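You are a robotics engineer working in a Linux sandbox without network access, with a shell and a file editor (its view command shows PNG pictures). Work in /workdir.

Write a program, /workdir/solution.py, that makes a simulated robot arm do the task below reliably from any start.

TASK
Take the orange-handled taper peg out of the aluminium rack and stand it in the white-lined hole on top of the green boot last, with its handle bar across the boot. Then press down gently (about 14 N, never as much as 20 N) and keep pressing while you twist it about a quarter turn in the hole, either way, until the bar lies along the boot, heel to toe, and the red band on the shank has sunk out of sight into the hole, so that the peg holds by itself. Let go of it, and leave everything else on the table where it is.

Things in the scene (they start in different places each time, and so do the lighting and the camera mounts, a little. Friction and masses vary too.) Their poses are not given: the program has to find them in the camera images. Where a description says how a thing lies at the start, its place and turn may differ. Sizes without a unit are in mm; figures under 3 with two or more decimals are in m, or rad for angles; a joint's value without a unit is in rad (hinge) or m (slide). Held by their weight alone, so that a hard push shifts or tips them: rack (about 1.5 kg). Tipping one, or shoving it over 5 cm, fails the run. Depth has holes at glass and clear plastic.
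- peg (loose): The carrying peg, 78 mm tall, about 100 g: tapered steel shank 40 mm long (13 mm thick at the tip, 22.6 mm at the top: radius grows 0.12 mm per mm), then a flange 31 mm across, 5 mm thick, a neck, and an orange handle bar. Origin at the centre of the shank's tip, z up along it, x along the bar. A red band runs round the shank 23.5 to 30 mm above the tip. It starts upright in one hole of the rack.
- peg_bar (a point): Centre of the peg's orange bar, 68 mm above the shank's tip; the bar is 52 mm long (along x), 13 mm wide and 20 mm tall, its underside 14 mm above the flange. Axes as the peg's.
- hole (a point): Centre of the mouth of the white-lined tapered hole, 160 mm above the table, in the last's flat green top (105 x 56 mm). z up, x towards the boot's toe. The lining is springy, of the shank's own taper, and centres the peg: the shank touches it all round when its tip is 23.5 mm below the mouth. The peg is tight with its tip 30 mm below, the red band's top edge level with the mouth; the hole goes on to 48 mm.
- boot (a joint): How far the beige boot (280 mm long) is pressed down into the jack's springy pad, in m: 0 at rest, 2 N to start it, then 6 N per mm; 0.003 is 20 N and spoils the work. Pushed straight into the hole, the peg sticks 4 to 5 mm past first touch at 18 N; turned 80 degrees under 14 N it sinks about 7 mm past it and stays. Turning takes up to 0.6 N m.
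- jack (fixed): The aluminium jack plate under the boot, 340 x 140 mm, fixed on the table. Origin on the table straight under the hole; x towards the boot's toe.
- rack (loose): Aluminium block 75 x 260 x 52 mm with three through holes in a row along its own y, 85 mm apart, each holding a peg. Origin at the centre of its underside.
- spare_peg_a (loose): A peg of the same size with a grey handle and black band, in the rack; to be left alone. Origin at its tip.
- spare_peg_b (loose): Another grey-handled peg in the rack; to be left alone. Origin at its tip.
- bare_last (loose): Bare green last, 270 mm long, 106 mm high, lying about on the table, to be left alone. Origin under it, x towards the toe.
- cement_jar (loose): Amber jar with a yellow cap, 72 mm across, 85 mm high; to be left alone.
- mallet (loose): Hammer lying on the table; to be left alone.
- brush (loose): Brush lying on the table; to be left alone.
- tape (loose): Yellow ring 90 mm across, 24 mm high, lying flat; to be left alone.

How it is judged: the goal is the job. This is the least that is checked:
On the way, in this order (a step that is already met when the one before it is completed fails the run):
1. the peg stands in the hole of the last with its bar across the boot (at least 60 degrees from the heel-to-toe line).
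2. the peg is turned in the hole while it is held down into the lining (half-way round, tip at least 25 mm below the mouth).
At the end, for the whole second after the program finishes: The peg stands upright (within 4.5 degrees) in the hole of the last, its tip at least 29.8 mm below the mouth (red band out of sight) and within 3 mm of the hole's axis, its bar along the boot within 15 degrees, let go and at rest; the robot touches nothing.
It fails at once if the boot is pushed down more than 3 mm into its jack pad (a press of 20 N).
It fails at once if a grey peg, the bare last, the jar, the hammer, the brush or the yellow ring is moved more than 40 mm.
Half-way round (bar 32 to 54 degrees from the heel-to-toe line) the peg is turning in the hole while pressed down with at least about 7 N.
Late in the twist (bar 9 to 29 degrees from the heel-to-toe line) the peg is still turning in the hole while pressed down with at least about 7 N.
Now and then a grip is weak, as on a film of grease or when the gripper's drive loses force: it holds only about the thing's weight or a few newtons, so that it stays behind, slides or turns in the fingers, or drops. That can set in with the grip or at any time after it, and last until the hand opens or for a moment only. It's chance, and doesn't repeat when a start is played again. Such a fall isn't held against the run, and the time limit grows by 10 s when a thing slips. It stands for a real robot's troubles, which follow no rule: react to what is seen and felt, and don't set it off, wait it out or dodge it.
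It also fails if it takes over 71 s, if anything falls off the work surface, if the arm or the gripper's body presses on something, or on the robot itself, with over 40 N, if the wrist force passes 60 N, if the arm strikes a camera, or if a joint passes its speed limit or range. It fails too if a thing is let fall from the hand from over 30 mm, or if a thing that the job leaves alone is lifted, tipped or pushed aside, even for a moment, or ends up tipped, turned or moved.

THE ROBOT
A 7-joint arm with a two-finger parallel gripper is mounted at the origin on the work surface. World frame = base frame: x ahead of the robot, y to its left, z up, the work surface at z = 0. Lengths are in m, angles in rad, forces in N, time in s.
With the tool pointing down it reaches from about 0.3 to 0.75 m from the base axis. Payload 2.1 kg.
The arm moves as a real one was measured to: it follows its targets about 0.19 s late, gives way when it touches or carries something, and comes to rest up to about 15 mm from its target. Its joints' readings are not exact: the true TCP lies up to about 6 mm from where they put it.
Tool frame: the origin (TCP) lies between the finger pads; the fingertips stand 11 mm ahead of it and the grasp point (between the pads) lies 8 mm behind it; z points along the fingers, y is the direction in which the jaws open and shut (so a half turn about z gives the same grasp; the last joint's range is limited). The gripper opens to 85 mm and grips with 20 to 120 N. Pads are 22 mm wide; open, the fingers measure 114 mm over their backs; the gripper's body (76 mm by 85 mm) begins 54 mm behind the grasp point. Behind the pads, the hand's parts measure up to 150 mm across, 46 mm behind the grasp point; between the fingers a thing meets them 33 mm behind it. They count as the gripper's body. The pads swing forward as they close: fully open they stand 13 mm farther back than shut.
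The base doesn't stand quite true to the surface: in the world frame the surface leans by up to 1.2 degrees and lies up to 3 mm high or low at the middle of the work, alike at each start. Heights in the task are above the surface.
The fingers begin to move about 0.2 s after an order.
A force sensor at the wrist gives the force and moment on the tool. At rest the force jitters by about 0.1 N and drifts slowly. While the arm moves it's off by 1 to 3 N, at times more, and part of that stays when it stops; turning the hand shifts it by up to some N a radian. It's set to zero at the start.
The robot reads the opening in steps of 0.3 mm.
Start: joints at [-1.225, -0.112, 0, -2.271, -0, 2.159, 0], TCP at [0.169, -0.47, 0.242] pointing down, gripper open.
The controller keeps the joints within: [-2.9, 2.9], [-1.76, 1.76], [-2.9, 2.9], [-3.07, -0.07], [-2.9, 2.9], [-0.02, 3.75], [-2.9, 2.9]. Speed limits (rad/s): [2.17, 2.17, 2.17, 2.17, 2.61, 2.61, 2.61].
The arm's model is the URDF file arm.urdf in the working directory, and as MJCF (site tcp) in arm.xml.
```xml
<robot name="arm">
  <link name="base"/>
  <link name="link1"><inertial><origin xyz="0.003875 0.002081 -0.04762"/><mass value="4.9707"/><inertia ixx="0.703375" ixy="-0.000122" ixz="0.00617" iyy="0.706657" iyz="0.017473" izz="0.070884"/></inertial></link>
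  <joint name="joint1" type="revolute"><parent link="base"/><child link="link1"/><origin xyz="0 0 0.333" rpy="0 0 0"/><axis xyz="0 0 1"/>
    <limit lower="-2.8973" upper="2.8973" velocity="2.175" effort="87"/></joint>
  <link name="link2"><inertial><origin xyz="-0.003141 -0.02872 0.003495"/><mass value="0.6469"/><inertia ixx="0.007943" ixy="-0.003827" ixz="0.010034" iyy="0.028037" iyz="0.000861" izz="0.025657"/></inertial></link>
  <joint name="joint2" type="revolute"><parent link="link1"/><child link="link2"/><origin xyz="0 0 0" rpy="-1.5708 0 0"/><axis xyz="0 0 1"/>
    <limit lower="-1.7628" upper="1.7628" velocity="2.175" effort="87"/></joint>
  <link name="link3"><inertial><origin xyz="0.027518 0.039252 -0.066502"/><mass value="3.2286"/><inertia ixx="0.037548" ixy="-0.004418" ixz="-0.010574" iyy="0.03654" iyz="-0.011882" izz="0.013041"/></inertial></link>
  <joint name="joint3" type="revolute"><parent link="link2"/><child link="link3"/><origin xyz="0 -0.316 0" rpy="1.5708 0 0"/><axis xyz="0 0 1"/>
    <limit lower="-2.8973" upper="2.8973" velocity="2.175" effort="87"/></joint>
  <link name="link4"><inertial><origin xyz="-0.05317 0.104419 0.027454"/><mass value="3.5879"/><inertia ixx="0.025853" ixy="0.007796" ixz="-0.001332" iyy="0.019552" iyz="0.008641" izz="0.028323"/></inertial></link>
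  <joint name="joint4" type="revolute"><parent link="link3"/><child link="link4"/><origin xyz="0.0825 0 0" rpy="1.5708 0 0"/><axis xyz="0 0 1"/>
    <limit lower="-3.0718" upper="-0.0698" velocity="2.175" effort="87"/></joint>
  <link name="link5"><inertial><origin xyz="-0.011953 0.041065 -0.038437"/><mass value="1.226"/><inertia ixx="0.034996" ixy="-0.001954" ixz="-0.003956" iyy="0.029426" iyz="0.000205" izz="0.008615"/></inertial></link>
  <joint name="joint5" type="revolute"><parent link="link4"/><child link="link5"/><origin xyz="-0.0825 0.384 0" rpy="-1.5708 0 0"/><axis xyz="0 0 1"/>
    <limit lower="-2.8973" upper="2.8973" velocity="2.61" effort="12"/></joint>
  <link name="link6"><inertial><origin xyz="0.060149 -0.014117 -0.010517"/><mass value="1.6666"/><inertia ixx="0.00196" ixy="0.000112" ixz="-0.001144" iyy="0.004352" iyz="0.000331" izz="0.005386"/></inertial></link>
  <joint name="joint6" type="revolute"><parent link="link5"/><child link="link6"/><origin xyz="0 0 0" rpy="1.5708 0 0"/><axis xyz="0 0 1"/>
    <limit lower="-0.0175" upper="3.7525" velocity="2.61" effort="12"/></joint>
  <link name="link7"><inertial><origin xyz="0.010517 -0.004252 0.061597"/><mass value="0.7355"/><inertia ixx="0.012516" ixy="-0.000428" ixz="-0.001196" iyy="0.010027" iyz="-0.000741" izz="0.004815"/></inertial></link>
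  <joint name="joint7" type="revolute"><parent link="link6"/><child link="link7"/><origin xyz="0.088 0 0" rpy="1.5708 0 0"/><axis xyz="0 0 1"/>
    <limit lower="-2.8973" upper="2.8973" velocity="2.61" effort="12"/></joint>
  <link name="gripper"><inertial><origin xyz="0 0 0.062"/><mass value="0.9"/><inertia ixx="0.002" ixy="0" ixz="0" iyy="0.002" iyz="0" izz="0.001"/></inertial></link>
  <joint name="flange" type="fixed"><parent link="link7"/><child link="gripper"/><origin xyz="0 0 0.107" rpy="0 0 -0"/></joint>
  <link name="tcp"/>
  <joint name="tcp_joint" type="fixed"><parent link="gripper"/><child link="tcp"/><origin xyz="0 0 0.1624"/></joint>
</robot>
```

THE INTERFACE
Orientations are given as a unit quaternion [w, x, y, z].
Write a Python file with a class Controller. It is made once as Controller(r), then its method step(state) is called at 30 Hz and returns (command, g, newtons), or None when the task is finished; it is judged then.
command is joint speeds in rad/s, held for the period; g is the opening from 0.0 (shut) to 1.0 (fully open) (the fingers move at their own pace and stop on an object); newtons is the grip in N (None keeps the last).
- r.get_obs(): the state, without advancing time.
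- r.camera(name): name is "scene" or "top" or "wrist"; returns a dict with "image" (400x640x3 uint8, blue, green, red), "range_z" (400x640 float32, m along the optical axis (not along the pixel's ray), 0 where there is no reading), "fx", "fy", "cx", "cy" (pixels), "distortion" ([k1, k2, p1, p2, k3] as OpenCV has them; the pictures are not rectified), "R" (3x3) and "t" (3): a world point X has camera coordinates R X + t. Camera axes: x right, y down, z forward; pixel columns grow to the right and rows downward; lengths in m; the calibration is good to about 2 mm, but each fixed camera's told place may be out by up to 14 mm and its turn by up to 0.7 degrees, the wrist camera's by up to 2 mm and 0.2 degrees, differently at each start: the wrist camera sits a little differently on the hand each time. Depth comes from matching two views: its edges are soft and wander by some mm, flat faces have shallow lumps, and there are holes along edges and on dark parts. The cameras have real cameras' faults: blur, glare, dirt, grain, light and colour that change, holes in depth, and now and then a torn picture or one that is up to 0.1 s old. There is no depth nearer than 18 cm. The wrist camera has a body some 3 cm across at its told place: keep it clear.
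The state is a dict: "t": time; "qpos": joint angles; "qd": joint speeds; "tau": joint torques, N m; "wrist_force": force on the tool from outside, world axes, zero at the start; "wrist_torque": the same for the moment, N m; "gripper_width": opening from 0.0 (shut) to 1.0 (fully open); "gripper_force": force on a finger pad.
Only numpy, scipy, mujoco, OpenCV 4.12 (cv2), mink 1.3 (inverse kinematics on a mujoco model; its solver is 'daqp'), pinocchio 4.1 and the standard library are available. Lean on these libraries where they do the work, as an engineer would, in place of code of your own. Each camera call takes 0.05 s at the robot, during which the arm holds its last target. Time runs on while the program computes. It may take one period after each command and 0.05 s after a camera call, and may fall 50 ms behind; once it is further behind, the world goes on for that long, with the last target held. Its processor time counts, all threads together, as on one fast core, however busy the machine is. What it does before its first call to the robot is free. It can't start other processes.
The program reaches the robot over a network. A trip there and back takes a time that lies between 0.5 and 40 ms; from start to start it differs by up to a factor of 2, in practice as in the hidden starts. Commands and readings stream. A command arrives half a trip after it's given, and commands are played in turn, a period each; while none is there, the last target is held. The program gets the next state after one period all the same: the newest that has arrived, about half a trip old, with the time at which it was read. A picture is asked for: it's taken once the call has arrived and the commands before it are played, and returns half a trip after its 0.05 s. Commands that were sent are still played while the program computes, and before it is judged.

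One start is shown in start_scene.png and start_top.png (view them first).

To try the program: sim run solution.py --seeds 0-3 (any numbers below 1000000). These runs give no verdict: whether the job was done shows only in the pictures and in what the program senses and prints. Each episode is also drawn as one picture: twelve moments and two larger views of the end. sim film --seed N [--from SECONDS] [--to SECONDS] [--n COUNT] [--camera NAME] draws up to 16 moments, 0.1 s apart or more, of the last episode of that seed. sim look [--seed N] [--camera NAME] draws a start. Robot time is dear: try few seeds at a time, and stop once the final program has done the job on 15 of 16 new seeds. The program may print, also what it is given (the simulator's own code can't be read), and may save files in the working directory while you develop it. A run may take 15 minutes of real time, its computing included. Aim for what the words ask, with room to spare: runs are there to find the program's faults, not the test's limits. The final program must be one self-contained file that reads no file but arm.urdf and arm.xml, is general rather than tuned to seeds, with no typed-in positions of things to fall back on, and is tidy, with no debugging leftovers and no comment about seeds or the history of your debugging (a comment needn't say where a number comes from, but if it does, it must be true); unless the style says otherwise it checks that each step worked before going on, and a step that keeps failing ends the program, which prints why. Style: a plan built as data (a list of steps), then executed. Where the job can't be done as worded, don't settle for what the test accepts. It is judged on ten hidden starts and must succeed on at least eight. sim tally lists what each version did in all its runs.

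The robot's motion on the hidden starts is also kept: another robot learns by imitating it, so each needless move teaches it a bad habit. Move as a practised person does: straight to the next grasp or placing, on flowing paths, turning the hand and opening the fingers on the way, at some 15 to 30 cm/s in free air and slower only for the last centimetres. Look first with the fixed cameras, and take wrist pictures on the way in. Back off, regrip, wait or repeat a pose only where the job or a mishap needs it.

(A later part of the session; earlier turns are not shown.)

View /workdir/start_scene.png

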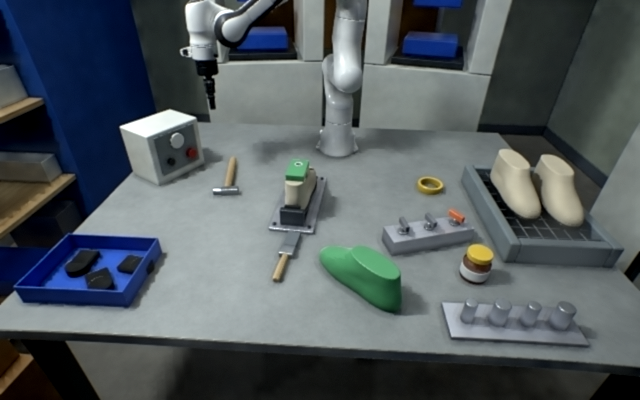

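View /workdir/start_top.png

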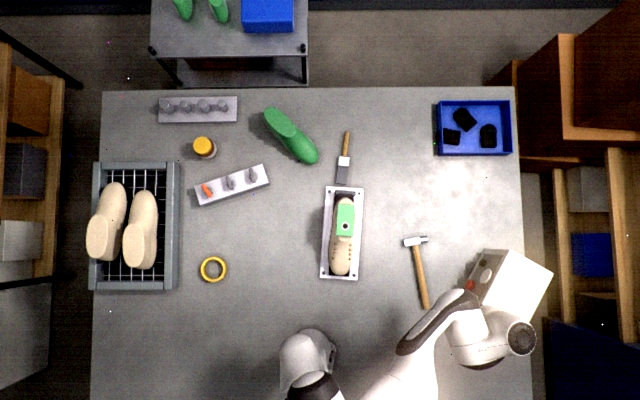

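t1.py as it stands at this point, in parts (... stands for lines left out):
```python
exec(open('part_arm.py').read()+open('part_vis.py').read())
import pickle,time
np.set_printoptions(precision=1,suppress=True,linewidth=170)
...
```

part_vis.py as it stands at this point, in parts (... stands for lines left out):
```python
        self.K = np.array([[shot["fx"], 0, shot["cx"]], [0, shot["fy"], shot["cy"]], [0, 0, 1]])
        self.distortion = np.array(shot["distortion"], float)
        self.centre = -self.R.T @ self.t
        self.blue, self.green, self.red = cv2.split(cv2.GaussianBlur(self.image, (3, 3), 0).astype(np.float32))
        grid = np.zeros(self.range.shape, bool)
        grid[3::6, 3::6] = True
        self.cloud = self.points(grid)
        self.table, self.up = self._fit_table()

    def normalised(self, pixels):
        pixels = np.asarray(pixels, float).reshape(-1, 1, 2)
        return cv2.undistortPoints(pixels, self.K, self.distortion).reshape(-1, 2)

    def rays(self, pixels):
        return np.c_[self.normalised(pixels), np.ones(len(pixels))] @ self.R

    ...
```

```bash
cd /workdir; python - <<'E'
s=open('part_vis.py').read()
s=s.replace('''        self.blue, self.green, self.red = cv2.split(cv2.GaussianBlur(self.image, (3, 3), 0).astype(np.float32))
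''','')
s=s.replace('''        self.table, self.up = self._fit_table()
''','''        self.table, self.up = self._fit_table()
        # The grey table sets the white balance.
        grey = self.image[grid & (self.range > 0)][np.abs(self.height(self.cloud)) < 0.008]
        tint = np.median(grey, axis=0) + 1.0 if len(grey) > 100 else np.ones(3)
        smooth = cv2.split(cv2.GaussianBlur(self.image, (3, 3), 0))
        self.blue, self.green, self.red = (np.float32(c) * float(tint.mean() / t) for c, t in zip(smooth, tint))
''')
open('part_vis.py','w').write(s)
E
OMP_NUM_THREADS=1 python t1.py | head -16
cat > part_ctl.py <<'E'


# ---------------------------------------------------------------- the job

FULL_OPENING = 0.085
READY_OPENING = 0.045
GRIP_FORCE = 80.0
TCP_BELOW_BAR = 0.007      # leaves the fingertips 6 mm above the flange
TOUCH_DEPTH = 0.0235
TIGHT_DEPTH = 0.030
PRESS_FORCE = 14.5
CRUISE = 0.27              # m/s
HOVER = 0.022              # the tip's height over the mouth when the descent begins


class Setback(Exception):
    """A step did not work; the plan goes on from the step named `resume`."""

    def __init__(self, reason, resume):
        super().__init__(reason)
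        self.resume = resume


class Controller:
    def __init__(self, r):
        self.robot = r
        self.arm = Arm()
        self.opening = FULL_OPENING
        self.peg = None       # frame of the peg where it stands
        self.held = None      # frame of the peg in the tool's frame
        self.hole = None
        self.forces = deque(maxlen=12)
        self.zero = np.zeros(3)
        self.plan = [
            ("survey", self.survey),
            ("reach", self.reach),
            ("grip", self.grip),
            ("carry", self.carry),
            ("insert", self.insert),
            ("twist", self.twist),
            ("release", self.release),
        ]
        self.routine = self.execute()

    def step(self, state):
        self.state = state
        self.arm.sense(state)
        self.forces.append(np.array(state["wrist_force"]))
        if next(self.routine, "finished") == "finished":
            return None
        return self.arm.command(), self.opening / FULL_OPENING, GRIP_FORCE

    def execute(self):
        names = [name for name, _ in self.plan]
        failures, index = Counter(), 0
        while index < len(self.plan):
            name, action = self.plan[index]
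            try:
                yield from action()
                index += 1
            except Setback as setback:
                failures[name] += 1
                print(f"{self.state['t']:.1f} s, {name}: {setback}")
                return

    def look(self, camera="wrist"):
        return View(self.robot.camera(camera))

    def wait(self, seconds):
        for _ in range(round(seconds / DT)):
            yield

    def until(self, time_left=0.0):
        while self.arm.time_left() > time_left:
            yield

    def width(self):
        return self.state["gripper_width"] * FULL_OPENING

    def pressing(self):
        return (np.mean(list(self.forces)[-3:], axis=0) - self.zero) @ self.hole.axes[:, 2]

    def carried(self):
        arm = self.arm
        return Frame(arm.position + arm.axes @ self.held.origin, arm.axes @ self.held.axes)

    def depth(self):
        return (self.hole.origin - self.carried().origin) @ self.hole.axes[:, 2]

    def off_axis(self):
        return np.linalg.norm(np.cross(self.hole.origin - self.carried().origin, self.hole.axes[:, 2]))

    def hold(self, peg):
        arm = self.arm
        self.held = Frame(arm.axes.T @ (peg.origin - arm.position), arm.axes.T @ peg.axes)

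    def grasp_pose(self, clearance=0.0):
        up = self.peg.axes[:, 2]
        position = self.peg.origin + up * (BAR_HEIGHT - TCP_BELOW_BAR + clearance)
        return tool_pose(position, self.peg.axes @ FLIP, self.arm.goal[3])

    def pose_in_hole(self, depth, angle):
        axes = self.hole.axes @ turn(angle * UP) @ self.held.axes.T
        tip = self.hole.origin - self.hole.axes[:, 2] * depth
        return tool_pose(tip - axes @ self.held.origin, axes, self.arm.goal[3])

    def survey(self):
        for camera in ("top", "scene", "top", "scene"):
            view = self.look(camera)
            self.hole = self.hole or spot_last(view)
            self.peg = self.peg or spot_racked_peg(view)
            if self.hole and self.peg:
                break
            yield
        else:
            raise Setback("the peg or the last is not to be seen", "survey")
        self.peg, self.hole = (
            Frame(f.origin, upright(heading(f.origin) + wrap(heading(f.axes[:, 0]) - heading(f.origin)), f.axes[:, 2]))
            for f in (self.peg, self.hole))

    def reach(self):
        arm = self.arm
        above = self.grasp_pose(0.06)
        travel = np.linalg.norm((above - arm.goal)[:2]) / CRUISE + 0.8
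        drop = above[2] - arm.goal[2]
        arm.move(np.r_[above[:2], arm.goal[2], above[3:]], travel, ramp=0.8)
        arm.shift([0, 0, drop], 1.5, delay=travel - 1.3)
        self.opening = READY_OPENING
        sightings = 0
        for time_left in (0.75, 0.25):
            yield from self.until(time_left)
            peg = measure_standing_peg(self.look(), self.peg)
            if peg:
                self.peg, sightings = peg, sightings + 1
                arm.move(self.grasp_pose(0.06), 0.7)
        if not sightings:
            raise Setback("the wrist camera does not see the peg", "survey")
        arm.move(self.grasp_pose(), 1.3, delay=0.0)
        yield from self.until(0.7)
        peg = measure_standing_peg(self.look(), self.peg)
        if peg:
            self.peg = peg
            arm.move(self.grasp_pose(), 0.5)
        yield from self.until(0.1)

    def grip(self):
        self.opening = 0.0
        yield from self.wait(0.3)
        before = self.peg
        self.hold(before)
        for _ in range(40):
            yield
            if self.state["gripper_force"] > 20:
                break
        yield from self.wait(0.1)
        self.hold(before)
        view = self.look()
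        self.held = Frame(self.held.origin * [1, 0, 1], FLIP)
        blob = bar_blob(view, self.carried(), 0.03)
        peg, misfit = fit_bar(view, blob, self.carried(), np.array([0.001, 0.003, 0.001, 0.004, 0.004, 0.01]))
        self.hold(peg)
        print("held", self.held.origin * 1e3, misfit)

    def carry(self):
        arm = self.arm
        self.across = -np.pi / 2
        above = self.pose_in_hole(-HOVER - 0.025, self.across)
        travel = np.linalg.norm((above - arm.goal)[:2]) / CRUISE + 0.8
        arm.shift([0, 0, above[2] - arm.goal[2]], 1.6, ramp=0.8)
        arm.move(above, travel, delay=0.7, ramp=0.8)
        yield from self.until(travel - 0.3)
        self.look()
        for time_left, height in ((0.45, HOVER + 0.01), (0.35, HOVER - 0.008), (0.2, HOVER - 0.012)):
            yield from self.until(time_left)
            hole = measure_hole(self.look(), self.hole)
            print("hole", hole and hole.origin * 1e3)
            self.hole = hole or self.hole
            arm.move(self.pose_in_hole(-height, self.across), 0.8)

    def insert(self):
        arm = self.arm
        yield from self.until(0.4)
        self.zero = np.median(self.forces, axis=0)
        arm.move(self.pose_in_hole(TOUCH_DEPTH, self.across), 1.5, ramp=0.5)
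        while arm.time_left() > 0.1:
            yield
            if self.pressing() > 5 and self.depth() < 0.015:
                raise Setback("the tip met the rim", "carry")

    def press(self):
        force = self.pressing()
        self.aim = min(self.aim + 14 * DT, PRESS_FORCE)
        self.extra = np.clip(self.extra + 2.0 * DT * (self.aims[0] - force), -6, 10)
        self.aims.append(self.aim)
        self.arm.push = -self.hole.axes[:, 2] * (0.85 * self.aim + self.extra)

    def twist(self):
        arm = self.arm
        self.aim, self.extra, self.aims = 0.0, 0.0, deque([0.0] * 7, maxlen=7)
        arm.yielding = True
        arm.move(self.pose_in_hole(TOUCH_DEPTH + 0.005, self.across), 1.0)
        for _ in range(90):
            self.press()
            yield
            if self.pressing() > PRESS_FORCE - 1.5:
                break
        arm.move(self.pose_in_hole(TIGHT_DEPTH + 0.002, 0.0), 2.8, ramp=0.5)
        for _ in range(round(3.0 / DT)):
            self.press()
            yield

    def release(self):
        arm = self.arm
        full = arm.push
        for k in range(1, 13):
            arm.push = full * (1 + np.cos(np.pi * k / 12)) / 2
            yield
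        self.opening = READY_OPENING
        self.peg = self.carried()
        yield from self.wait(0.4)
        arm.yielding = False
        arm.shift(self.hole.axes[:, 2] * 0.08, 1.1)
        yield from self.until()
        yield from self.wait(0.1)
        view = self.look()
        peg = measure_standing_peg(view, self.peg)
        print("sunk", LAST_HEIGHT - view.height(peg.origin))
E
cat > part_dev.py <<'E'


import pickle as _p, os as _o
_Base=Controller
class _R:
    def __init__(s,r,c): s.r=r;s.c=c
    def camera(s,n):
        x=s.r.camera(n);s.c.pics.append((n,s.c.state['t'],x,s.c.arm.position.copy(),s.c.arm.axes.copy(),s.c.held,s.c.peg,s.c.hole,s.c.routine.gi_frame.f_locals.get('name')));return x
class Controller(_Base):
    def __init__(s,r):
        s.pics=[];s.log=[];super().__init__(_R(r,s))
    def save(s):
        key='%06d'%(int(s.pics[0][2]['image'].sum())%1000000);print('log',key)
        pl=lambda x:tuple(x) if isinstance(x,Frame) else x
        _p.dump((s.log,[tuple(pl(y) for y in x) for x in s.pics]),open(f'data/r{key}.pkl','wb'))
    def step(s,st):
        try: o=super().step(st)
        except Exception:
            import traceback;print(traceback.format_exc());o=None
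        if o is None: s.save();return None
        a=s.arm;d=dict(st,name=s.routine.gi_frame.f_locals.get('name'),pose=a.pose.copy(),act=a.actual_pose(),cmd=o[0],g=o[1],push=a.push.copy(),zero=s.zero.copy())
        if s.held is not None: d.update(depth=s.depth(),off=s.off_axis())
        s.log.append(d);return o
E
cat > mk.sh <<'E'
cat part_arm.py part_vis.py part_ctl.py > solution.py; cat solution.py part_dev.py > dev.py
E
cat > show.py <<'E'
import pickle,sys,cv2,numpy as np
np.set_printoptions(precision=1,suppress=True,linewidth=200,sign=' ')
L,P=pickle.load(open(f'data/r{sys.argv[1]}.pkl','rb'));a,b,n=(float(x) for x in (sys.argv[2:5] or (0,99,4)))
for i in range(2,len(L),int(n)):
    l=L[i]
    if a<=l['t']<=b: print('%5.2f %-7s'%(l['t'],l['name']),l['pose'][:3]*1e3,'%.0f'%np.degrees(l['pose'][3]),'e',(l['act']-L[i-2]['pose'])*1e3,'F',l['wrist_force']-l['zero'],'Mz %.2f push %.1f w %.1f gf %.0f'%(l['wrist_torque'][2],l['push'][2],l['gripper_width']*85,l['gripper_force']),'d %.1f off %.1f'%(l['depth']*1e3,l['off']*1e3) if 'depth' in l else '')
ims=[cv2.putText(p[2]['image'].copy(),'%d %.1f %s'%(i,p[1],p[-1]),(5,25),0,.8,(0,0,255),2) for i,p in enumerate(P)];ims+=[ims[0]*0]*(-len(ims)%3)
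cv2.imwrite('m.png',np.vstack([np.hstack(ims[i:i+3]) for i in range(0,len(ims),3)]))
E
sh mk.sh; sim run dev.py --seeds 0 | tee o.txt; python show.py $(grep -oP 'log \K\d+' o.txt)
```

View /workdir/m.png

```text
0 top (array([ 500. , -225.6,  159.8]), -21.9) (array([499.5, 207. ,  17.4]), -28.1) 0.020
0 scene (array([ 485.3, -225.9,  171.9]), -21.1) (array([482.6, 209. ,  32. ]), -25.1) 0.017
1 top (array([ 404. , -288.1,  148.1]), 8.6) (array([415.2, 337.1,  12.6]), -19.8) 0.014
1 scene (array([ 450.3, -345.3,  152.9]), 10.1) None 0.013
2 top (array([ 430.4, -162.5,  166.7]), -21.2) (array([613.9, 239.1,  24.2]), -59.6) 0.014
2 scene (array([ 421.4, -153.1,  155.6]), -19.6) None 0.011
3 top (array([ 426.4, -181.5,  163.6]), 4.9) (array([571.8, 179.8,  15.9]), -18.6) 0.011
3 scene (array([ 428.9, -170.2,  155. ]), 3.7) (array([579.5, 191.6,   9.1]), -16.5) 0.011
4 top (array([ 485.9, -244.3,  147.5]), 21.7) (array([654.8,  56.2,   2.5]), -21.0) 0.013
4 scene (array([ 486.9, -254.1,  172.6]), 21.4) None 0.013
5 top (array([ 606.3, -261. ,  151. ]), -12.7) None 0.015
5 scene (array([ 611.9, -268.1,  164.9]), -12.5) (array([409.3, 146.9,  20.6]), -2.1) 0.014
6 top (array([ 450.9, -247.7,  159.4]), -5.4) (array([461.5, 365.8,  14. ]), -7.2) 0.012
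6 scene (array([ 467.1, -245.2,  163.8]), -4.9) (array([ 378.3, -205.4,   16.3]), 20.2) 0.012
7 top (array([ 473.6, -283.8,  154.6]), -20.2) (array([484.8, 120.5,  10.8]), -20.0) 0.013
7 scene (array([ 465.3, -267.6,  166.3]), -20.3) (array([481.7, 133.2,  23.3]), -16.6) 0.011
seed 0: ran (19.35 s)
  peaks (forces smoothed over 0.04 s; joint_speed as a share of its limit): {'wrist_N': 14.23, 'joint_speed': 0.35}
  printed:
    held [-1.15857099 -1.37617349 62.06839399] 0.3190554148114932
    hole None
    hole [ 493.60255871 -233.21963437  164.97098864]
    hole [ 494.0075881  -232.74381844  165.11044647]
    sunk 0.029150490059794837
    log 435200
seed 0 drawn, picture: /workdir/pics/film_10_0.png
1 run
 0.12 reach   [ 170.1 -470.4  243.1] -70 e [-0. -0. -0. -0. -0. -0.] F [ 0.1 -0.   0. ] Mz 0.01 push 0.0 w 84.9 gf 0 
 0.25 reach   [ 171.8 -467.   243.1] -70 e [-0.5 -1.4 -0.  -1.2 -0.  -0. ] F [-0.1 -0.1 -0.1] Mz -0.00 push 0.0 w 84.9 gf 0 
 0.38 reach   [ 176.7 -456.9  243.1] -69 e [-1.7 -5.8 -0.3 -3.1  0.6  0.2] F [-1.2 -0.5  0.8] Mz -0.00 push 0.0 w 68.3 gf 0 
 0.52 reach   [ 185.6 -438.6  243.1] -68 e [ -3.5 -10.3  -1.3  -4.    4.    1.5] F [-0.5 -0.6 -0.7] Mz 0.01 push 0.0 w 48.9 gf 0 
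 0.65 reach   [ 198.2 -412.7  243.1] -67 e [ -5.2 -13.6  -2.3  -6.5   7.3   3. ] F [-1.2  0.8  0. ] Mz -0.02 push 0.0 w 44.9 gf 0 
 0.78 reach   [ 213.4 -381.8  243.1] -65 e [ -5.7 -15.   -2.6  -7.4   8.    3.9] F [-2.4 -0.8  0.3] Mz -0.00 push 0.0 w 44.9 gf 0 
 0.92 reach   [ 229.2 -349.5  243.1] -63 e [ -5.1 -13.7  -2.4  -5.8   6.2   4.1] F [-1.3 -1.  -2.1] Mz -0.01 push 0.0 w 44.9 gf 0 
 1.05 reach   [ 245.  -317.1  243.1] -61 e [ -4.  -11.6  -1.8  -3.4   0.7   2.2] F [-0.7  0.6  0.6] Mz 0.01 push 0.0 w 44.9 gf 0 
 1.18 reach   [ 260.8 -284.8  243.1] -59 e [ -4.3 -10.4  -1.4  -2.5  -2.5   0.7] F [-0.4 -0.5  0.1] Mz -0.00 push 0.0 w 44.9 gf 0 
 1.32 reach   [ 276.6 -252.4  243.1] -57 e [ -5.5 -10.1  -0.8  -2.7  -2.9   1. ] F [-3.2  0.  -0.8] Mz -0.00 push 0.0 w 44.9 gf 0 
 1.45 reach   [ 292.4 -220.1  243.1] -55 e [ -6.3 -10.4  -0.3  -3.1  -4.1   0.6] F [-1.6 -1.6 -0.2] Mz -0.00 push 0.0 w 44.9 gf 0 
 1.58 reach   [ 308.1 -187.7  243.1] -53 e [ -6.7 -10.7   0.2  -3.2  -5.4  -0.2] F [-2.   1.2  0.6] Mz 0.00 push 0.0 w 44.9 gf 0 
 1.72 reach   [ 323.9 -155.4  243.1] -51 e [ -6.9 -10.9   0.6  -3.2  -6.8  -1.5] F [-1.2  2.  -0.2] Mz 0.01 push 0.0 w 44.9 gf 0 
 1.85 reach   [ 339.7 -123.   243.1] -49 e [ -6.7 -11.1   0.8  -3.2  -7.6  -2.1] F [-0.4 -0.8 -0.5] Mz 0.01 push 0.0 w 44.9 gf 0 
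 1.98 reach   [355.5 -90.7 243.1] -47 e [ -8.2 -10.6   0.6  -3.1  -7.8  -1.2] F [-2.4 -0.5  0.2] Mz 0.03 push 0.0 w 44.9 gf 0 
 2.12 reach   [371.3 -58.3 243.1] -44 e [ -9.3 -10.5   1.2  -3.1  -8.2   0. ] F [-3.4 -0.5  1.4] Mz 0.03 push 0.0 w 44.9 gf 0 
 2.25 reach   [387.1 -26.  243.1] -42 e [ -8.8 -10.7   1.7  -3.2  -9.   -2.8] F [-1.7 -0.3  1.5] Mz 0.02 push 0.0 w 44.9 gf 0 
 2.38 reach   [ 402.9    6.4  243. ] -40 e [ -8.3 -10.7   1.6  -3.3  -8.8  -4.4] F [-3.7 -1.3 -0.9] Mz 0.02 push 0.0 w 44.9 gf 0 
 2.52 reach   [ 418.7   38.7  241.1] -38 e [ -8.  -10.7   2.1  -3.5  -8.3  -4.8] F [-4.2 -0.8 -0.5] Mz 0.01 push 0.0 w 44.9 gf 0 
 2.65 reach   [ 434.5   71.1  235. ] -36 e [ -7.7 -10.6   4.5  -3.9  -7.5  -6. ] F [-2.6 -0.4  0.8] Mz 0.02 push 0.0 w 44.9 gf 0 
 2.78 reach   [ 450.3  103.4  223.9] -34 e [ -7.4 -10.5   7.9  -4.1  -6.5  -7.9] F [-1.3 -0.2 -1.6] Mz 0.03 push 0.0 w 44.9 gf 0 
 2.92 reach   [ 465.9  135.3  208.5] -32 e [ -7.4 -10.4  10.3  -4.3  -5.3  -9.1] F [-1.6 -0.6  0.2] Mz 0.03 push 0.0 w 44.9 gf 0 
 3.05 reach   [ 479.8  163.7  191.2] -31 e [-6.9 -9.1 10.4 -3.1 -4.6 -8.5] F [-4.  -1.9  2.2] Mz 0.02 push 0.0 w 44.9 gf 0 
 3.23 reach   [ 490.2  185.2  173.9] -29 e [-0.9  4.   0.5  9.5 -5.  -4. ] F [-2.4 -0.1 -0.9] Mz 0.03 push 0.0 w 44.9 gf 0 
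 3.37 reach   [ 495.5  198.3  158.9] -28 e [-0.3  2.7  0.1  6.8 -5.7  2. ] F [-3.7 -1.2 -0.5] Mz 0.02 push 0.0 w 44.9 gf 0 
 3.50 reach   [ 496.1  203.6  148.6] -27 e [ 2.1  2.8 -0.8  0.3 -1.4  4.1] F [-2.5  0.3 -1. ] Mz 0.04 push 0.0 w 44.9 gf 0 
 3.63 reach   [ 494.6  204.4  143.3] -27 e [ 2.6  4.2 -2.9 -5.9  4.2  7.9] F [-4.2 -0.4 -1.9] Mz 0.03 push 0.0 w 44.9 gf 0 
 3.83 reach   [ 493.9  204.3  141.2] -26 e [ 0.3  1.9 -4.1 -4.9  2.4  6.8] F [-3.5 -1.  -0.2] Mz 0.03 push 0.0 w 44.9 gf 0 
 3.96 reach   [ 494.   204.7  138.6] -26 e [-1.1  0.1 -1.7 -5.5  0.8  6.3] F [-4.3 -0.5 -0.2] Mz 0.02 push 0.0 w 44.9 gf 0 
 4.09 reach   [ 494.2  205.3  132.6] -26 e [-1.1 -0.5  3.5 -6.8  1.   3.9] F [-3.7 -0.5 -0. ] Mz 0.03 push 0.0 w 44.9 gf 0 
 4.22 reach   [ 494.4  205.7  122.9] -26 e [-0.9 -0.9  9.2 -5.6  2.4 -1. ] F [-3.8 -1.3  0.9] Mz 0.03 push 0.0 w 44.9 gf 0 
 4.36 reach   [ 494.5  205.8  111. ] -26 e [-0.9 -1.1 11.4 -4.2  3.3 -3.9] F [-4.3 -0.9 -0.4] Mz 0.03 push 0.0 w 44.9 gf 0 
 4.54 reach   [ 494.5  205.9   99.2] -26 e [-0.9 -1.1  5.1 -4.2  2.3 -1.3] F [-3.4  0.2 -0.8] Mz 0.02 push 0.0 w 44.9 gf 0 
 4.67 reach   [ 494.3  206.1   90.1] -26 e [-0.1 -0.9  4.3 -3.9  1.7 -0.4] F [-4.  -1.8 -0.3] Mz 0.02 push 0.0 w 44.9 gf 0 
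 4.81 reach   [ 494.2  206.2   84.7] -26 e [ 0.4 -1.   2.  -3.5  1.1  0.4] F [-4.2 -1.4 -0.6] Mz 0.02 push 0.0 w 44.9 gf 0 
 4.94 reach   [ 494.2  206.3   82.7] -26 e [ 0.4 -1.  -0.7 -3.5  0.5  1.5] F [-3.5 -0.6 -0.1] Mz 0.04 push 0.0 w 44.9 gf 0 
 5.08 grip    [ 494.2  206.3   82.5] -26 e [ 0.3 -1.1 -1.6 -3.4  0.2  2.3] F [-3.7 -0.8 -0.1] Mz 0.03 push 0.0 w 44.9 gf 0 
 5.21 grip    [ 494.2  206.3   82.5] -26 e [ 0.4 -1.  -1.3 -3.3  0.4  1.8] F [-3.9 -1.1 -0.3] Mz 0.03 push 0.0 w 41.5 gf 0 
 5.34 grip    [ 494.2  206.3   82.5] -26 e [ 0.7 -0.5 -0.3 -2.7  1.1  0. ] F [-4.  -0.7 -0.1] Mz 0.02 push 0.0 w 21.8 gf 0 d 143.3 off 430.4
 5.47 grip    [ 494.2  206.3   82.5] -26 e [ 1.1 -0.2  0.9 -1.9  1.7 -2.1] F [-4.  -0.8 -0.5] Mz 0.03 push 0.0 w 11.6 gf 79 d 142.1 off 430.7
 5.66 carry   [ 494.2  206.3   83.2] -26 e [ 0.8 -0.3  0.6 -1.8  1.4 -1.5] F [-3.9 -0.7 -1. ] Mz 0.02 push 0.0 w 11.6 gf 79 d 144.2 off 431.6
 5.79 carry   [ 494.2  206.3   87.9] -26 e [ 0.7 -0.3 -1.7 -1.8  1.4 -1.4] F [-4. -1. -1.] Mz 0.02 push 0.0 w 11.6 gf 79 d 144.3 off 431.6
 5.92 carry   [ 494.2  206.3   99.5] -26 e [ 0.4 -0.5 -8.  -1.8  0.9 -0.4] F [-3.5 -0.9 -0.9] Mz 0.03 push 0.0 w 11.6 gf 79 d 142.8 off 431.4
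 6.06 carry   [ 494.2  206.3  119. ] -26 e [ -0.8  -1.  -14.6  -1.8  -0.7   3.3] F [-3.6 -0.6 -2.2] Mz 0.02 push 0.0 w 11.6 gf 79 d 133.8 off 431.0
 6.19 carry   [ 494.2  206.3  145.4] -26 e [ -0.7  -0.9 -17.7  -1.8  -1.7   5.4] F [-4.4 -1.7 -1.4] Mz 0.03 push 0.0 w 11.6 gf 79 d 113.7 off 431.2
 6.33 carry   [ 494.2  205.9  175.7] -26 e [ -0.   -0.6 -16.8  -1.7  -1.6   4.9] F [-5.5 -1.8  0.5] Mz 0.03 push 0.0 w 11.6 gf 79 d 84.0 off 431.9
 6.46 carry   [ 494.2  202.   206.1] -27 e [ -0.    1.  -12.8   3.5  -0.9   2.6] F [-4.1 -1.1 -1.9] Mz 0.03 push 0.0 w 11.6 gf 79 d 49.1 off 432.4
 6.64 carry   [ 494.3  190.8  232.5] -29 e [-1.3  3.8  4.4 12.2  0.4 -1.9] F [-3.5 -0.6  0.2] Mz 0.02 push 0.0 w 11.6 gf 79 d 3.1 off 428.8
 6.78 carry   [ 494.6  170.5  252. ] -33 e [-1.6  9.2  3.9 31.8  1.7 -7.5] F [-4.3 -0.2 -0.5] Mz 0.04 push 0.0 w 11.6 gf 79 d -19.8 off 418.9
 6.91 carry   [ 494.9  141.7  263.5] -39 e [-2.  14.9  2.  46.8 -0.4 -5.8] F [-4.9  1.5  0.8] Mz 0.02 push 0.0 w 11.6 gf 79 d -33.7 off 399.9
 7.04 carry   [ 495.2  107.2  268.2] -46 e [-0.5 17.1  2.8 53.  -2.4 -5. ] F [-2.8 -0.5  0.5] Mz 0.03 push 0.0 w 11.6 gf 79 d -42.7 off 370.0
 7.17 carry   [ 495.6   71.3  268.9] -53 e [ 0.2 14.9  3.1 51.1 -4.2 -5.6] F [-3.2  1.1  0.8] Mz 0.02 push 0.0 w 11.6 gf 79 d -45.7 off 332.2
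 7.31 carry   [ 496.    35.3  268.9] -60 e [-1.2 11.2  1.3 46.4 -6.5 -1.4] F [-1.2  0.6 -0.5] Mz 0.02 push 0.0 w 11.6 gf 79 d -44.5 off 292.4
 7.44 carry   [496.4  -0.7 268.9] -67 e [-2.6  9.9 -0.6 44.8 -8.1  2.5] F [-2.4  2.5 -1.7] Mz 0.01 push 0.0 w 11.6 gf 79 d -43.1 off 254.9
 7.58 carry   [496.8 -36.7 268.9] -74 e [-2.7 10.2 -0.9 44.8 -9.   2.5] F [ 0.8  0.8 -3.1] Mz 0.01 push 0.0 w 11.6 gf 79 d -43.2 off 219.1
 7.71 carry   [497.2 -72.7 268.9] -81 e [ -4.   10.6  -0.8  45.  -10.    1.2] F [-0.3  1.7 -1.1] Mz -0.00 push 0.0 w 11.6 gf 79 d -43.9 off 183.5
 7.84 carry   [ 497.6 -108.7  268.9] -88 e [ -4.2  10.8  -0.2  45.2 -11.3  -1.6] F [ 1.7  0.4 -0.5] Mz -0.02 push 0.0 w 11.6 gf 79 d -44.9 off 147.6
 7.97 carry   [ 498.  -144.4  268.9] -95 e [ -4.2  10.9  -0.   45.3 -12.4  -2.1] F [ 0.3 -0.7 -1.3] Mz 0.01 push 0.0 w 11.6 gf 79 d -45.5 off 111.6
 8.11 carry   [ 498.3 -176.9  268.9] -102 e [ -4.3   9.8  -0.1  41.6 -12.8  -0.6] F [ 1.6 -1.4  0.6] Mz 0.01 push 0.0 w 11.6 gf 79 d -45.9 off 75.8
 8.24 carry   [ 498.6 -202.1  268.9] -107 e [ -4.4   5.5  -0.3  30.6 -12.7   1.2] F [ 3.1 -1.6 -0.2] Mz -0.02 push 0.0 w 11.6 gf 79 d -46.1 off 42.3
 8.43 carry   [ 498.8 -218.3  268.5] -110 e [ -3.9  -6.9  -1.3  -2.4 -11.6   4.2] F [ 2.7 -3.5 -0.1] Mz 0.01 push 0.0 w 11.6 gf 79 d -45.5 off 9.7
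 8.56 carry   [ 498.8 -225.8  266. ] -111 e [ -2.8  -5.6  -1.    1.  -11.    5.7] F [ 3.1 -3.1 -1. ] Mz -0.01 push 0.0 w 11.6 gf 79 d -44.6 off 3.6
 8.69 carry   [ 498.8 -227.5  261.4] -112 e [-2.1 -3.8  0.8  1.9 -9.8  7.7] F [ 2.8 -2.1 -1.3] Mz -0.00 push 0.0 w 11.6 gf 79 d -42.8 off 4.8
 8.88 carry   [ 498.8 -227.5  256.8] -112 e [-1.6 -1.   1.   5.5 -7.1  9.1] F [ 3.1 -2.  -1.5] Mz 0.00 push 0.0 w 11.6 gf 79 d -33.0 off 6.9
 9.01 carry   [ 498.2 -227.9  253.2] -112 e [-1.8  1.1  0.6  7.6 -6.1  8. ] F [ 3.4 -1.8 -0.5] Mz -0.01 push 0.0 w 11.6 gf 79 d -28.5 off 8.5
 9.14 carry   [ 496.6 -229.4  249.6] -112 e [-1.1  2.4  0.7  7.6 -3.6  5.6] F [ 3.5 -1.9 -0.7] Mz 0.00 push 0.0 w 11.6 gf 79 d -25.2 off 8.6
 9.28 carry   [ 494.6 -231.3  245.4] -112 e [ 0.3  3.8  1.6  6.4  0.7  2. ] F [ 3.4 -1.8 -0.4] Mz -0.01 push 0.0 w 11.6 gf 79 d -22.1 off 8.1
 9.41 carry   [ 493.  -232.8  242.2] -112 e [ 0.8  4.   1.5  2.6  5.  -1.5] F [ 2.9 -2.  -0.1] Mz -0.01 push 0.0 w 11.6 gf 79 d -18.1 off 6.0
 9.60 insert  [ 492.5 -233.3  241.1] -112 e [-0.6  2.5 -1.2 -2.6  6.9 -2.3] F [ 3.7 -2.4 -0.5] Mz -0.00 push 0.0 w 11.6 gf 79 d -13.0 off 2.7
 9.73 insert  [ 492.5 -233.3  240.5] -112 e [-0.9  1.9 -1.2 -3.2  6.7 -1.5] F [ 3.2 -2.1 -0.9] Mz 0.00 push 0.0 w 11.6 gf 79 d -12.5 off 2.2
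 9.87 insert  [ 492.6 -233.2  239.4] -112 e [-1.   1.6 -0.3 -3.7  5.6 -1.1] F [ 3.1 -2.2 -1. ] Mz -0.00 push 0.0 w 11.6 gf 79 d -12.5 off 2.0
10.00 insert  [ 492.7 -233.   238.2] -112 e [-1.2  1.1  0.9 -4.4  4.2 -0.5] F [ 0.1  0.3 -0. ] Mz 0.01 push 0.0 w 11.6 gf 79 d -12.5 off 1.8
10.13 insert  [ 492.8 -232.9  236.6] -111 e [-1.3  0.6  1.6 -4.8  2.9  0.3] F [ 0.2  0.4 -0.4] Mz -0.00 push 0.0 w 11.6 gf 79 d -11.8 off 1.5
10.27 insert  [ 492.8 -232.9  233.9] -111 e [-0.2 -0.   2.1 -2.9  1.6 -1.6] F [-0.4  0.  -0.2] Mz -0.00 push 0.0 w 11.6 gf 79 d -10.4 off 0.2
10.40 insert  [ 492.8 -232.9  229.9] -111 e [ 0.9 -0.5  2.9 -2.2  1.1 -2.6] F [-0.2  0.5  0.4] Mz 0.00 push 0.0 w 11.6 gf 79 d -7.8 off 1.2
10.53 insert  [ 492.7 -233.   225.5] -111 e [ 1.4 -0.7  2.7 -2.   0.9 -2.8] F [ 0.4 -0.1  0.4] Mz 0.00 push 0.0 w 11.6 gf 79 d -3.3 off 1.7
10.67 insert  [ 492.7 -233.   221. ] -111 e [ 1.  -0.6  1.4 -1.6  0.9 -1.8] F [ 0.7 -0.4  0.8] Mz 0.00 push 0.0 w 11.6 gf 79 d 2.6 off 1.2
10.80 insert  [ 492.7 -233.   216.5] -111 e [ 0.5 -0.3  0.5 -1.4  1.3 -0.8] F [-0.7 -0.7  0.2] Mz 0.01 push 0.0 w 11.6 gf 79 d 8.0 off 0.6
10.93 insert  [ 492.6 -233.   212.1] -111 e [ 0.1 -0.1  0.5 -1.3  1.4 -0.6] F [ 0.2 -0.3 -0.4] Mz 0.00 push 0.0 w 11.6 gf 79 d 12.4 off 0.2
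11.07 insert  [ 492.6 -233.1  207.9] -111 e [-0.   0.   0.8 -1.1  1.3 -0.7] F [ 0.4  0.2 -0.4] Mz 0.00 push 0.0 w 11.6 gf 79 d 16.5 off 0.1
11.20 insert  [ 492.6 -233.1  204.9] -111 e [ 0.4  0.3  0.7 -0.5  1.  -1.4] F [-0.4  0.9 -0.3] Mz 0.00 push 0.0 w 11.6 gf 79 d 20.3 off 0.6
11.33 insert  [ 492.6 -233.1  203.8] -111 e [ 0.6  0.6 -0.2  0.2  1.3 -0.8] F [-0.2  0.5 -0.1] Mz -0.01 push 0.0 w 11.6 gf 79 d 23.2 off 0.9
11.47 twist   [ 492.6 -233.1  203.6] -111 e [ 0.6  0.7 -0.4  0.4  1.7  0. ] F [ 0.6  0.5  0. ] Mz 0.01 push -1.6 w 11.6 gf 79 d 23.9 off 1.0
11.60 twist   [ 492.6 -233.1  203.2] -111 e [ 0.6  0.7 -0.1  0.4  1.8  0. ] F [ 0.5  0.6  0.3] Mz -0.01 push -3.2 w 11.6 gf 79 d 23.9 off 1.0
11.73 twist   [ 492.6 -233.1  202.2] -111 e [ 0.5  0.8  0.1  0.5  2.1  0.9] F [ 2.   0.   1.6] Mz -0.00 push -5.0 w 11.6 gf 79 d 24.4 off 1.0
11.87 twist   [ 492.6 -233.1  200.9] -111 e [ 0.7  0.8 -0.1  0.5  2.6  1.7] F [ 0.5  0.5  4.2] Mz -0.02 push -6.9 w 11.6 gf 79 d 25.8 off 1.1
12.00 twist   [ 492.5 -233.1  199.7] -111 e [ 0.7  0.8  0.2  0.5  2.8  2.2] F [ 0.8  0.7  6.7] Mz 0.01 push -8.5 w 11.6 gf 80 d 26.8 off 1.1
12.13 twist   [ 492.5 -233.1  198.9] -111 e [ 0.6  0.8  0.6  0.6  2.6  1.7] F [ 0.8  0.8  8.3] Mz -0.01 push -10.1 w 11.6 gf 80 d 27.3 off 1.1
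12.27 twist   [ 492.5 -233.1  198.7] -111 e [ 0.6  0.9  0.7  0.6  2.7  1.9] F [ 1.2  0.6  9.4] Mz 0.01 push -11.7 w 11.6 gf 80 d 27.7 off 1.1
12.40 twist   [ 492.5 -233.1  198.7] -111 e [ 0.5  0.9  0.4  0.6  2.9  2.5] F [  1.7   0.4  10.2] Mz -0.01 push -13.3 w 11.6 gf 80 d 28.0 off 1.1
12.53 twist   [ 492.5 -233.1  198.7] -111 e [ 0.4  0.9  0.1  0.6  3.2  3. ] F [  2.4   0.4  11.4] Mz -0.02 push -13.8 w 11.6 gf 80 d 28.4 off 1.1
12.67 twist   [ 492.5 -233.1  198.7] -111 e [ 0.4  0.9 -0.1  0.6  3.3  3.2] F [  2.4   0.   11.6] Mz 0.01 push -14.6 w 11.6 gf 80 d 28.6 off 1.1
12.80 twist   [ 492.5 -233.1  198.7] -111 e [ 0.4  0.9 -0.3  0.6  3.4  3.4] F [  2.5   0.2  12.3] Mz -0.00 push -15.3 w 11.6 gf 81 d 28.8 off 1.2
12.93 twist   [ 492.5 -233.1  198.7] -111 e [ 0.4  0.9 -0.5  0.6  3.5  3.6] F [  2.6   0.1  12.9] Mz -0.02 push -15.8 w 11.6 gf 81 d 29.0 off 1.1
13.07 twist   [ 492.5 -233.1  198.7] -111 e [ 0.4  0.9 -0.6  0.5  3.5  3.7] F [  2.8   0.1  13.4] Mz -0.02 push -16.2 w 11.6 gf 81 d 29.1 off 1.2
13.20 twist   [ 492.6 -233.1  198.6] -110 e [ 0.4  1.  -0.7 -8.6  3.6  3.8] F [ 2.6 -0.1 13.8] Mz -0.03 push -16.4 w 11.6 gf 81 d 29.2 off 1.2
13.33 twist   [ 492.7 -233.2  198.5] -107 e [  0.4   0.9  -0.8 -25.3   3.6   3.8] F [ 2.5 -0.  13.8] Mz -0.08 push -16.7 w 11.6 gf 81 d 29.4 off 1.2
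13.47 twist   [ 492.8 -233.2  198.3] -102 e [  0.4   1.   -1.1 -35.6   3.5   3.7] F [  1.3   0.9  14.7] Mz -0.12 push -16.9 w 11.6 gf 81 d 29.9 off 1.3
13.60 twist   [ 492.9 -233.3  198.1] -96 e [  0.6   1.   -1.3 -32.8   3.3   3.4] F [  1.7   1.1  13.3] Mz -0.13 push -17.0 w 11.6 gf 81 d 30.3 off 1.4
13.73 twist   [ 493.  -233.4  197.9] -91 e [  0.6   1.   -1.5 -26.7   3.2   3.1] F [  0.8   1.6  14.5] Mz -0.12 push -17.1 w 11.6 gf 81 d 30.6 off 1.6
13.87 twist   [ 493.2 -233.4  197.7] -86 e [  0.8   1.1  -1.6 -23.3   2.9   2.5] F [  0.5   1.7  14.8] Mz -0.17 push -17.0 w 11.6 gf 81 d 31.0 off 1.8
14.00 twist   [ 493.3 -233.5  197.5] -81 e [  0.9   1.1  -1.6 -22.3   2.7   2.1] F [  0.3   2.7  15.5] Mz -0.17 push -16.9 w 11.6 gf 81 d 31.1 off 1.9
14.13 twist   [ 493.4 -233.6  197.3] -76 e [  0.9   1.2  -1.6 -21.7   2.5   1.7] F [  0.1   2.6  14.3] Mz -0.13 push -16.8 w 11.6 gf 81 d 31.3 off 2.1
14.27 twist   [ 493.6 -233.7  197.1] -70 e [  1.1   1.4  -1.5 -22.3   2.3   1.3] F [-0.3  1.8 14. ] Mz -0.20 push -16.8 w 11.6 gf 81 d 31.5 off 2.3
14.40 twist   [ 493.7 -233.7  196.9] -65 e [  1.2   1.5  -1.4 -23.    2.1   0.8] F [-0.   1.6 13.9] Mz -0.19 push -16.8 w 11.6 gf 81 d 31.6 off 2.5
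14.53 twist   [ 493.8 -233.8  196.7] -60 e [  1.3   1.7  -1.4 -22.8   1.9   0.4] F [-0.5  3.3 14.8] Mz -0.19 push -16.9 w 11.6 gf 81 d 31.8 off 2.7
14.67 twist   [ 494.  -233.9  196.5] -55 e [  1.3   1.9  -1.3 -22.4   1.9   0.4] F [-1.6  2.7 14.5] Mz -0.19 push -16.9 w 11.6 gf 81 d 31.9 off 2.9
14.80 twist   [ 494.1 -233.9  196.3] -49 e [  1.4   2.   -1.3 -22.    1.7  -0.1] F [-2.   3.1 15.3] Mz -0.18 push -16.9 w 11.6 gf 81 d 32.0 off 3.0
14.93 twist   [ 494.2 -234.   196.1] -44 e [  1.4   2.2  -1.2 -21.7   1.6  -0.2] F [-2.2  3.  14.1] Mz -0.17 push -16.9 w 11.6 gf 81 d 32.2 off 3.2
15.07 twist   [ 494.3 -234.1  195.9] -39 e [  1.5   2.6  -1.2 -21.6   1.6  -0.3] F [-3.2  3.  15.4] Mz -0.18 push -16.9 w 11.6 gf 81 d 32.4 off 3.5
15.20 twist   [ 494.5 -234.1  195.7] -34 e [  1.5   2.8  -1.1 -21.6   1.5  -0.5] F [-2.9  2.9 14.5] Mz -0.19 push -16.8 w 11.6 gf 81 d 32.5 off 3.6
15.33 twist   [ 494.6 -234.2  195.5] -29 e [  1.6   3.   -1.  -20.8   1.4  -0.5] F [-4.3  3.3 13.5] Mz -0.16 push -16.9 w 11.6 gf 81 d 32.6 off 3.7
15.47 twist   [ 494.7 -234.3  195.3] -24 e [  1.6   3.3  -0.9 -17.6   1.5  -0.5] F [-4.5  2.9 14.8] Mz -0.23 push -16.9 w 11.6 gf 81 d 32.7 off 3.9
15.60 twist   [ 494.8 -234.3  195.2] -22 e [ 1.6  3.5 -0.8 -2.1  1.4 -0.6] F [-3.7  2.4 14.8] Mz -0.20 push -16.8 w 11.6 gf 81 d 32.8 off 4.0
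15.73 twist   [ 494.8 -234.3  195.2] -21 e [ 1.6  3.6 -0.8 11.2  1.4 -0.6] F [-3.7  3.1 14.7] Mz -0.18 push -16.8 w 11.6 gf 81 d 32.8 off 4.1
15.87 twist   [ 494.8 -234.3  195.2] -21 e [ 1.6  3.7 -0.8 13.2  1.4 -0.6] F [-4.6  2.9 14.4] Mz -0.15 push -16.8 w 11.6 gf 81 d 32.8 off 4.1
16.00 release [ 494.8 -234.3  195.2] -21 e [ 1.6  3.7 -0.8 11.4  1.4 -0.6] F [-4.5  2.8 14.6] Mz -0.12 push -16.5 w 11.6 gf 81 d 32.8 off 4.1
16.13 release [ 494.8 -234.3  195.2] -21 e [ 1.6  3.7 -0.8  8.1  1.4 -0.6] F [-4.5  2.7 14.4] Mz -0.08 push -10.6 w 11.6 gf 81 d 32.8 off 4.1
16.27 release [ 494.8 -234.3  195.2] -21 e [ 2.   3.5 -0.3  6.6  1.  -1.5] F [-7.6  3.8 12.1] Mz -0.08 push -2.5 w 11.6 gf 81 d 32.3 off 4.1
16.40 release [ 494.8 -234.3  195.2] -21 e [ 2.3  3.4  1.1  6.6 -0.1 -3.8] F [-10.7   4.8   5.5] Mz -0.07 push -0.0 w 11.6 gf 80 d 30.8 off 4.2
16.53 release [ 494.8 -234.3  195.2] -21 e [ 2.3  3.4  1.5  6.6 -0.3 -4.2] F [-10.2   5.    3.7] Mz -0.09 push -0.0 w 11.6 gf 80 d 30.4 off 4.2
16.67 release [ 494.8 -234.3  195.2] -21 e [ 2.2  3.3  1.5  6.4 -0.3 -4.2] F [-7.5  1.2  1.5] Mz 0.02 push -0.0 w 20.0 gf 0 d 30.5 off 4.1
16.80 release [ 494.8 -234.3  195.2] -21 e [ 2.1  3.   1.5  5.8 -0.3 -4.1] F [-7.8  1.3  1.1] Mz 0.04 push -0.0 w 39.7 gf 0 d 30.5 off 3.7
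16.93 release [ 494.8 -234.3  196.9] -21 e [ 2.   2.9  1.1  5.7 -0.3 -4.1] F [-7.4  1.1  0.6] Mz 0.03 push -0.0 w 44.9 gf 0 d 30.5 off 3.7
17.07 release [ 494.9 -234.2  204.4] -21 e [ 1.8  2.  -2.9  4.1 -0.6 -4.5] F [-7.8  0.8  0.6] Mz 0.03 push -0.0 w 44.9 gf 0 d 30.3 off 2.9
17.20 release [ 495.  -234.2  218.8] -21 e [ 2.2  0.4 -9.8  1.9 -0.6 -4.2] F [-7.3  0.5 -0.5] Mz 0.03 push -0.0 w 44.9 gf 0 d 26.1 off 2.5
17.33 release [ 495.1 -234.1  237.6] -21 e [  2.4  -0.4 -12.9   0.9   0.3  -1.7] F [-7.4  1.1 -0.5] Mz 0.03 push -0.0 w 44.9 gf 0 d 12.1 off 2.6
17.47 release [ 495.2 -234.   255.7] -21 e [ 2.7 -0.8 -9.5  0.5 -0.4 -2.6] F [-6.8  1.2 -0.2] Mz 0.03 push -0.0 w 44.9 gf 0 d -10.4 off 3.0
17.60 release [ 495.3 -233.9  268.5] -21 e [ 2.5 -1.  -2.   0.1 -2.4 -6.3] F [-7.6  2.1 -0.1] Mz 0.04 push -0.0 w 44.9 gf 0 d -33.8 off 3.1
17.73 release [ 495.4 -233.9  274.3] -21 e [  2.   -0.9   5.3  -0.1  -4.4 -10. ] F [-8.4  1.5  1.7] Mz 0.02 push -0.0 w 44.9 gf 0 d -50.3 off 2.8
17.87 release [ 495.4 -233.8  275.2] -21 e [  1.6  -0.7   7.5  -0.2  -4.9 -11.1] F [-7.4  1.4  1.4] Mz 0.02 push -0.0 w 44.9 gf 0 d -55.4 off 2.5
```

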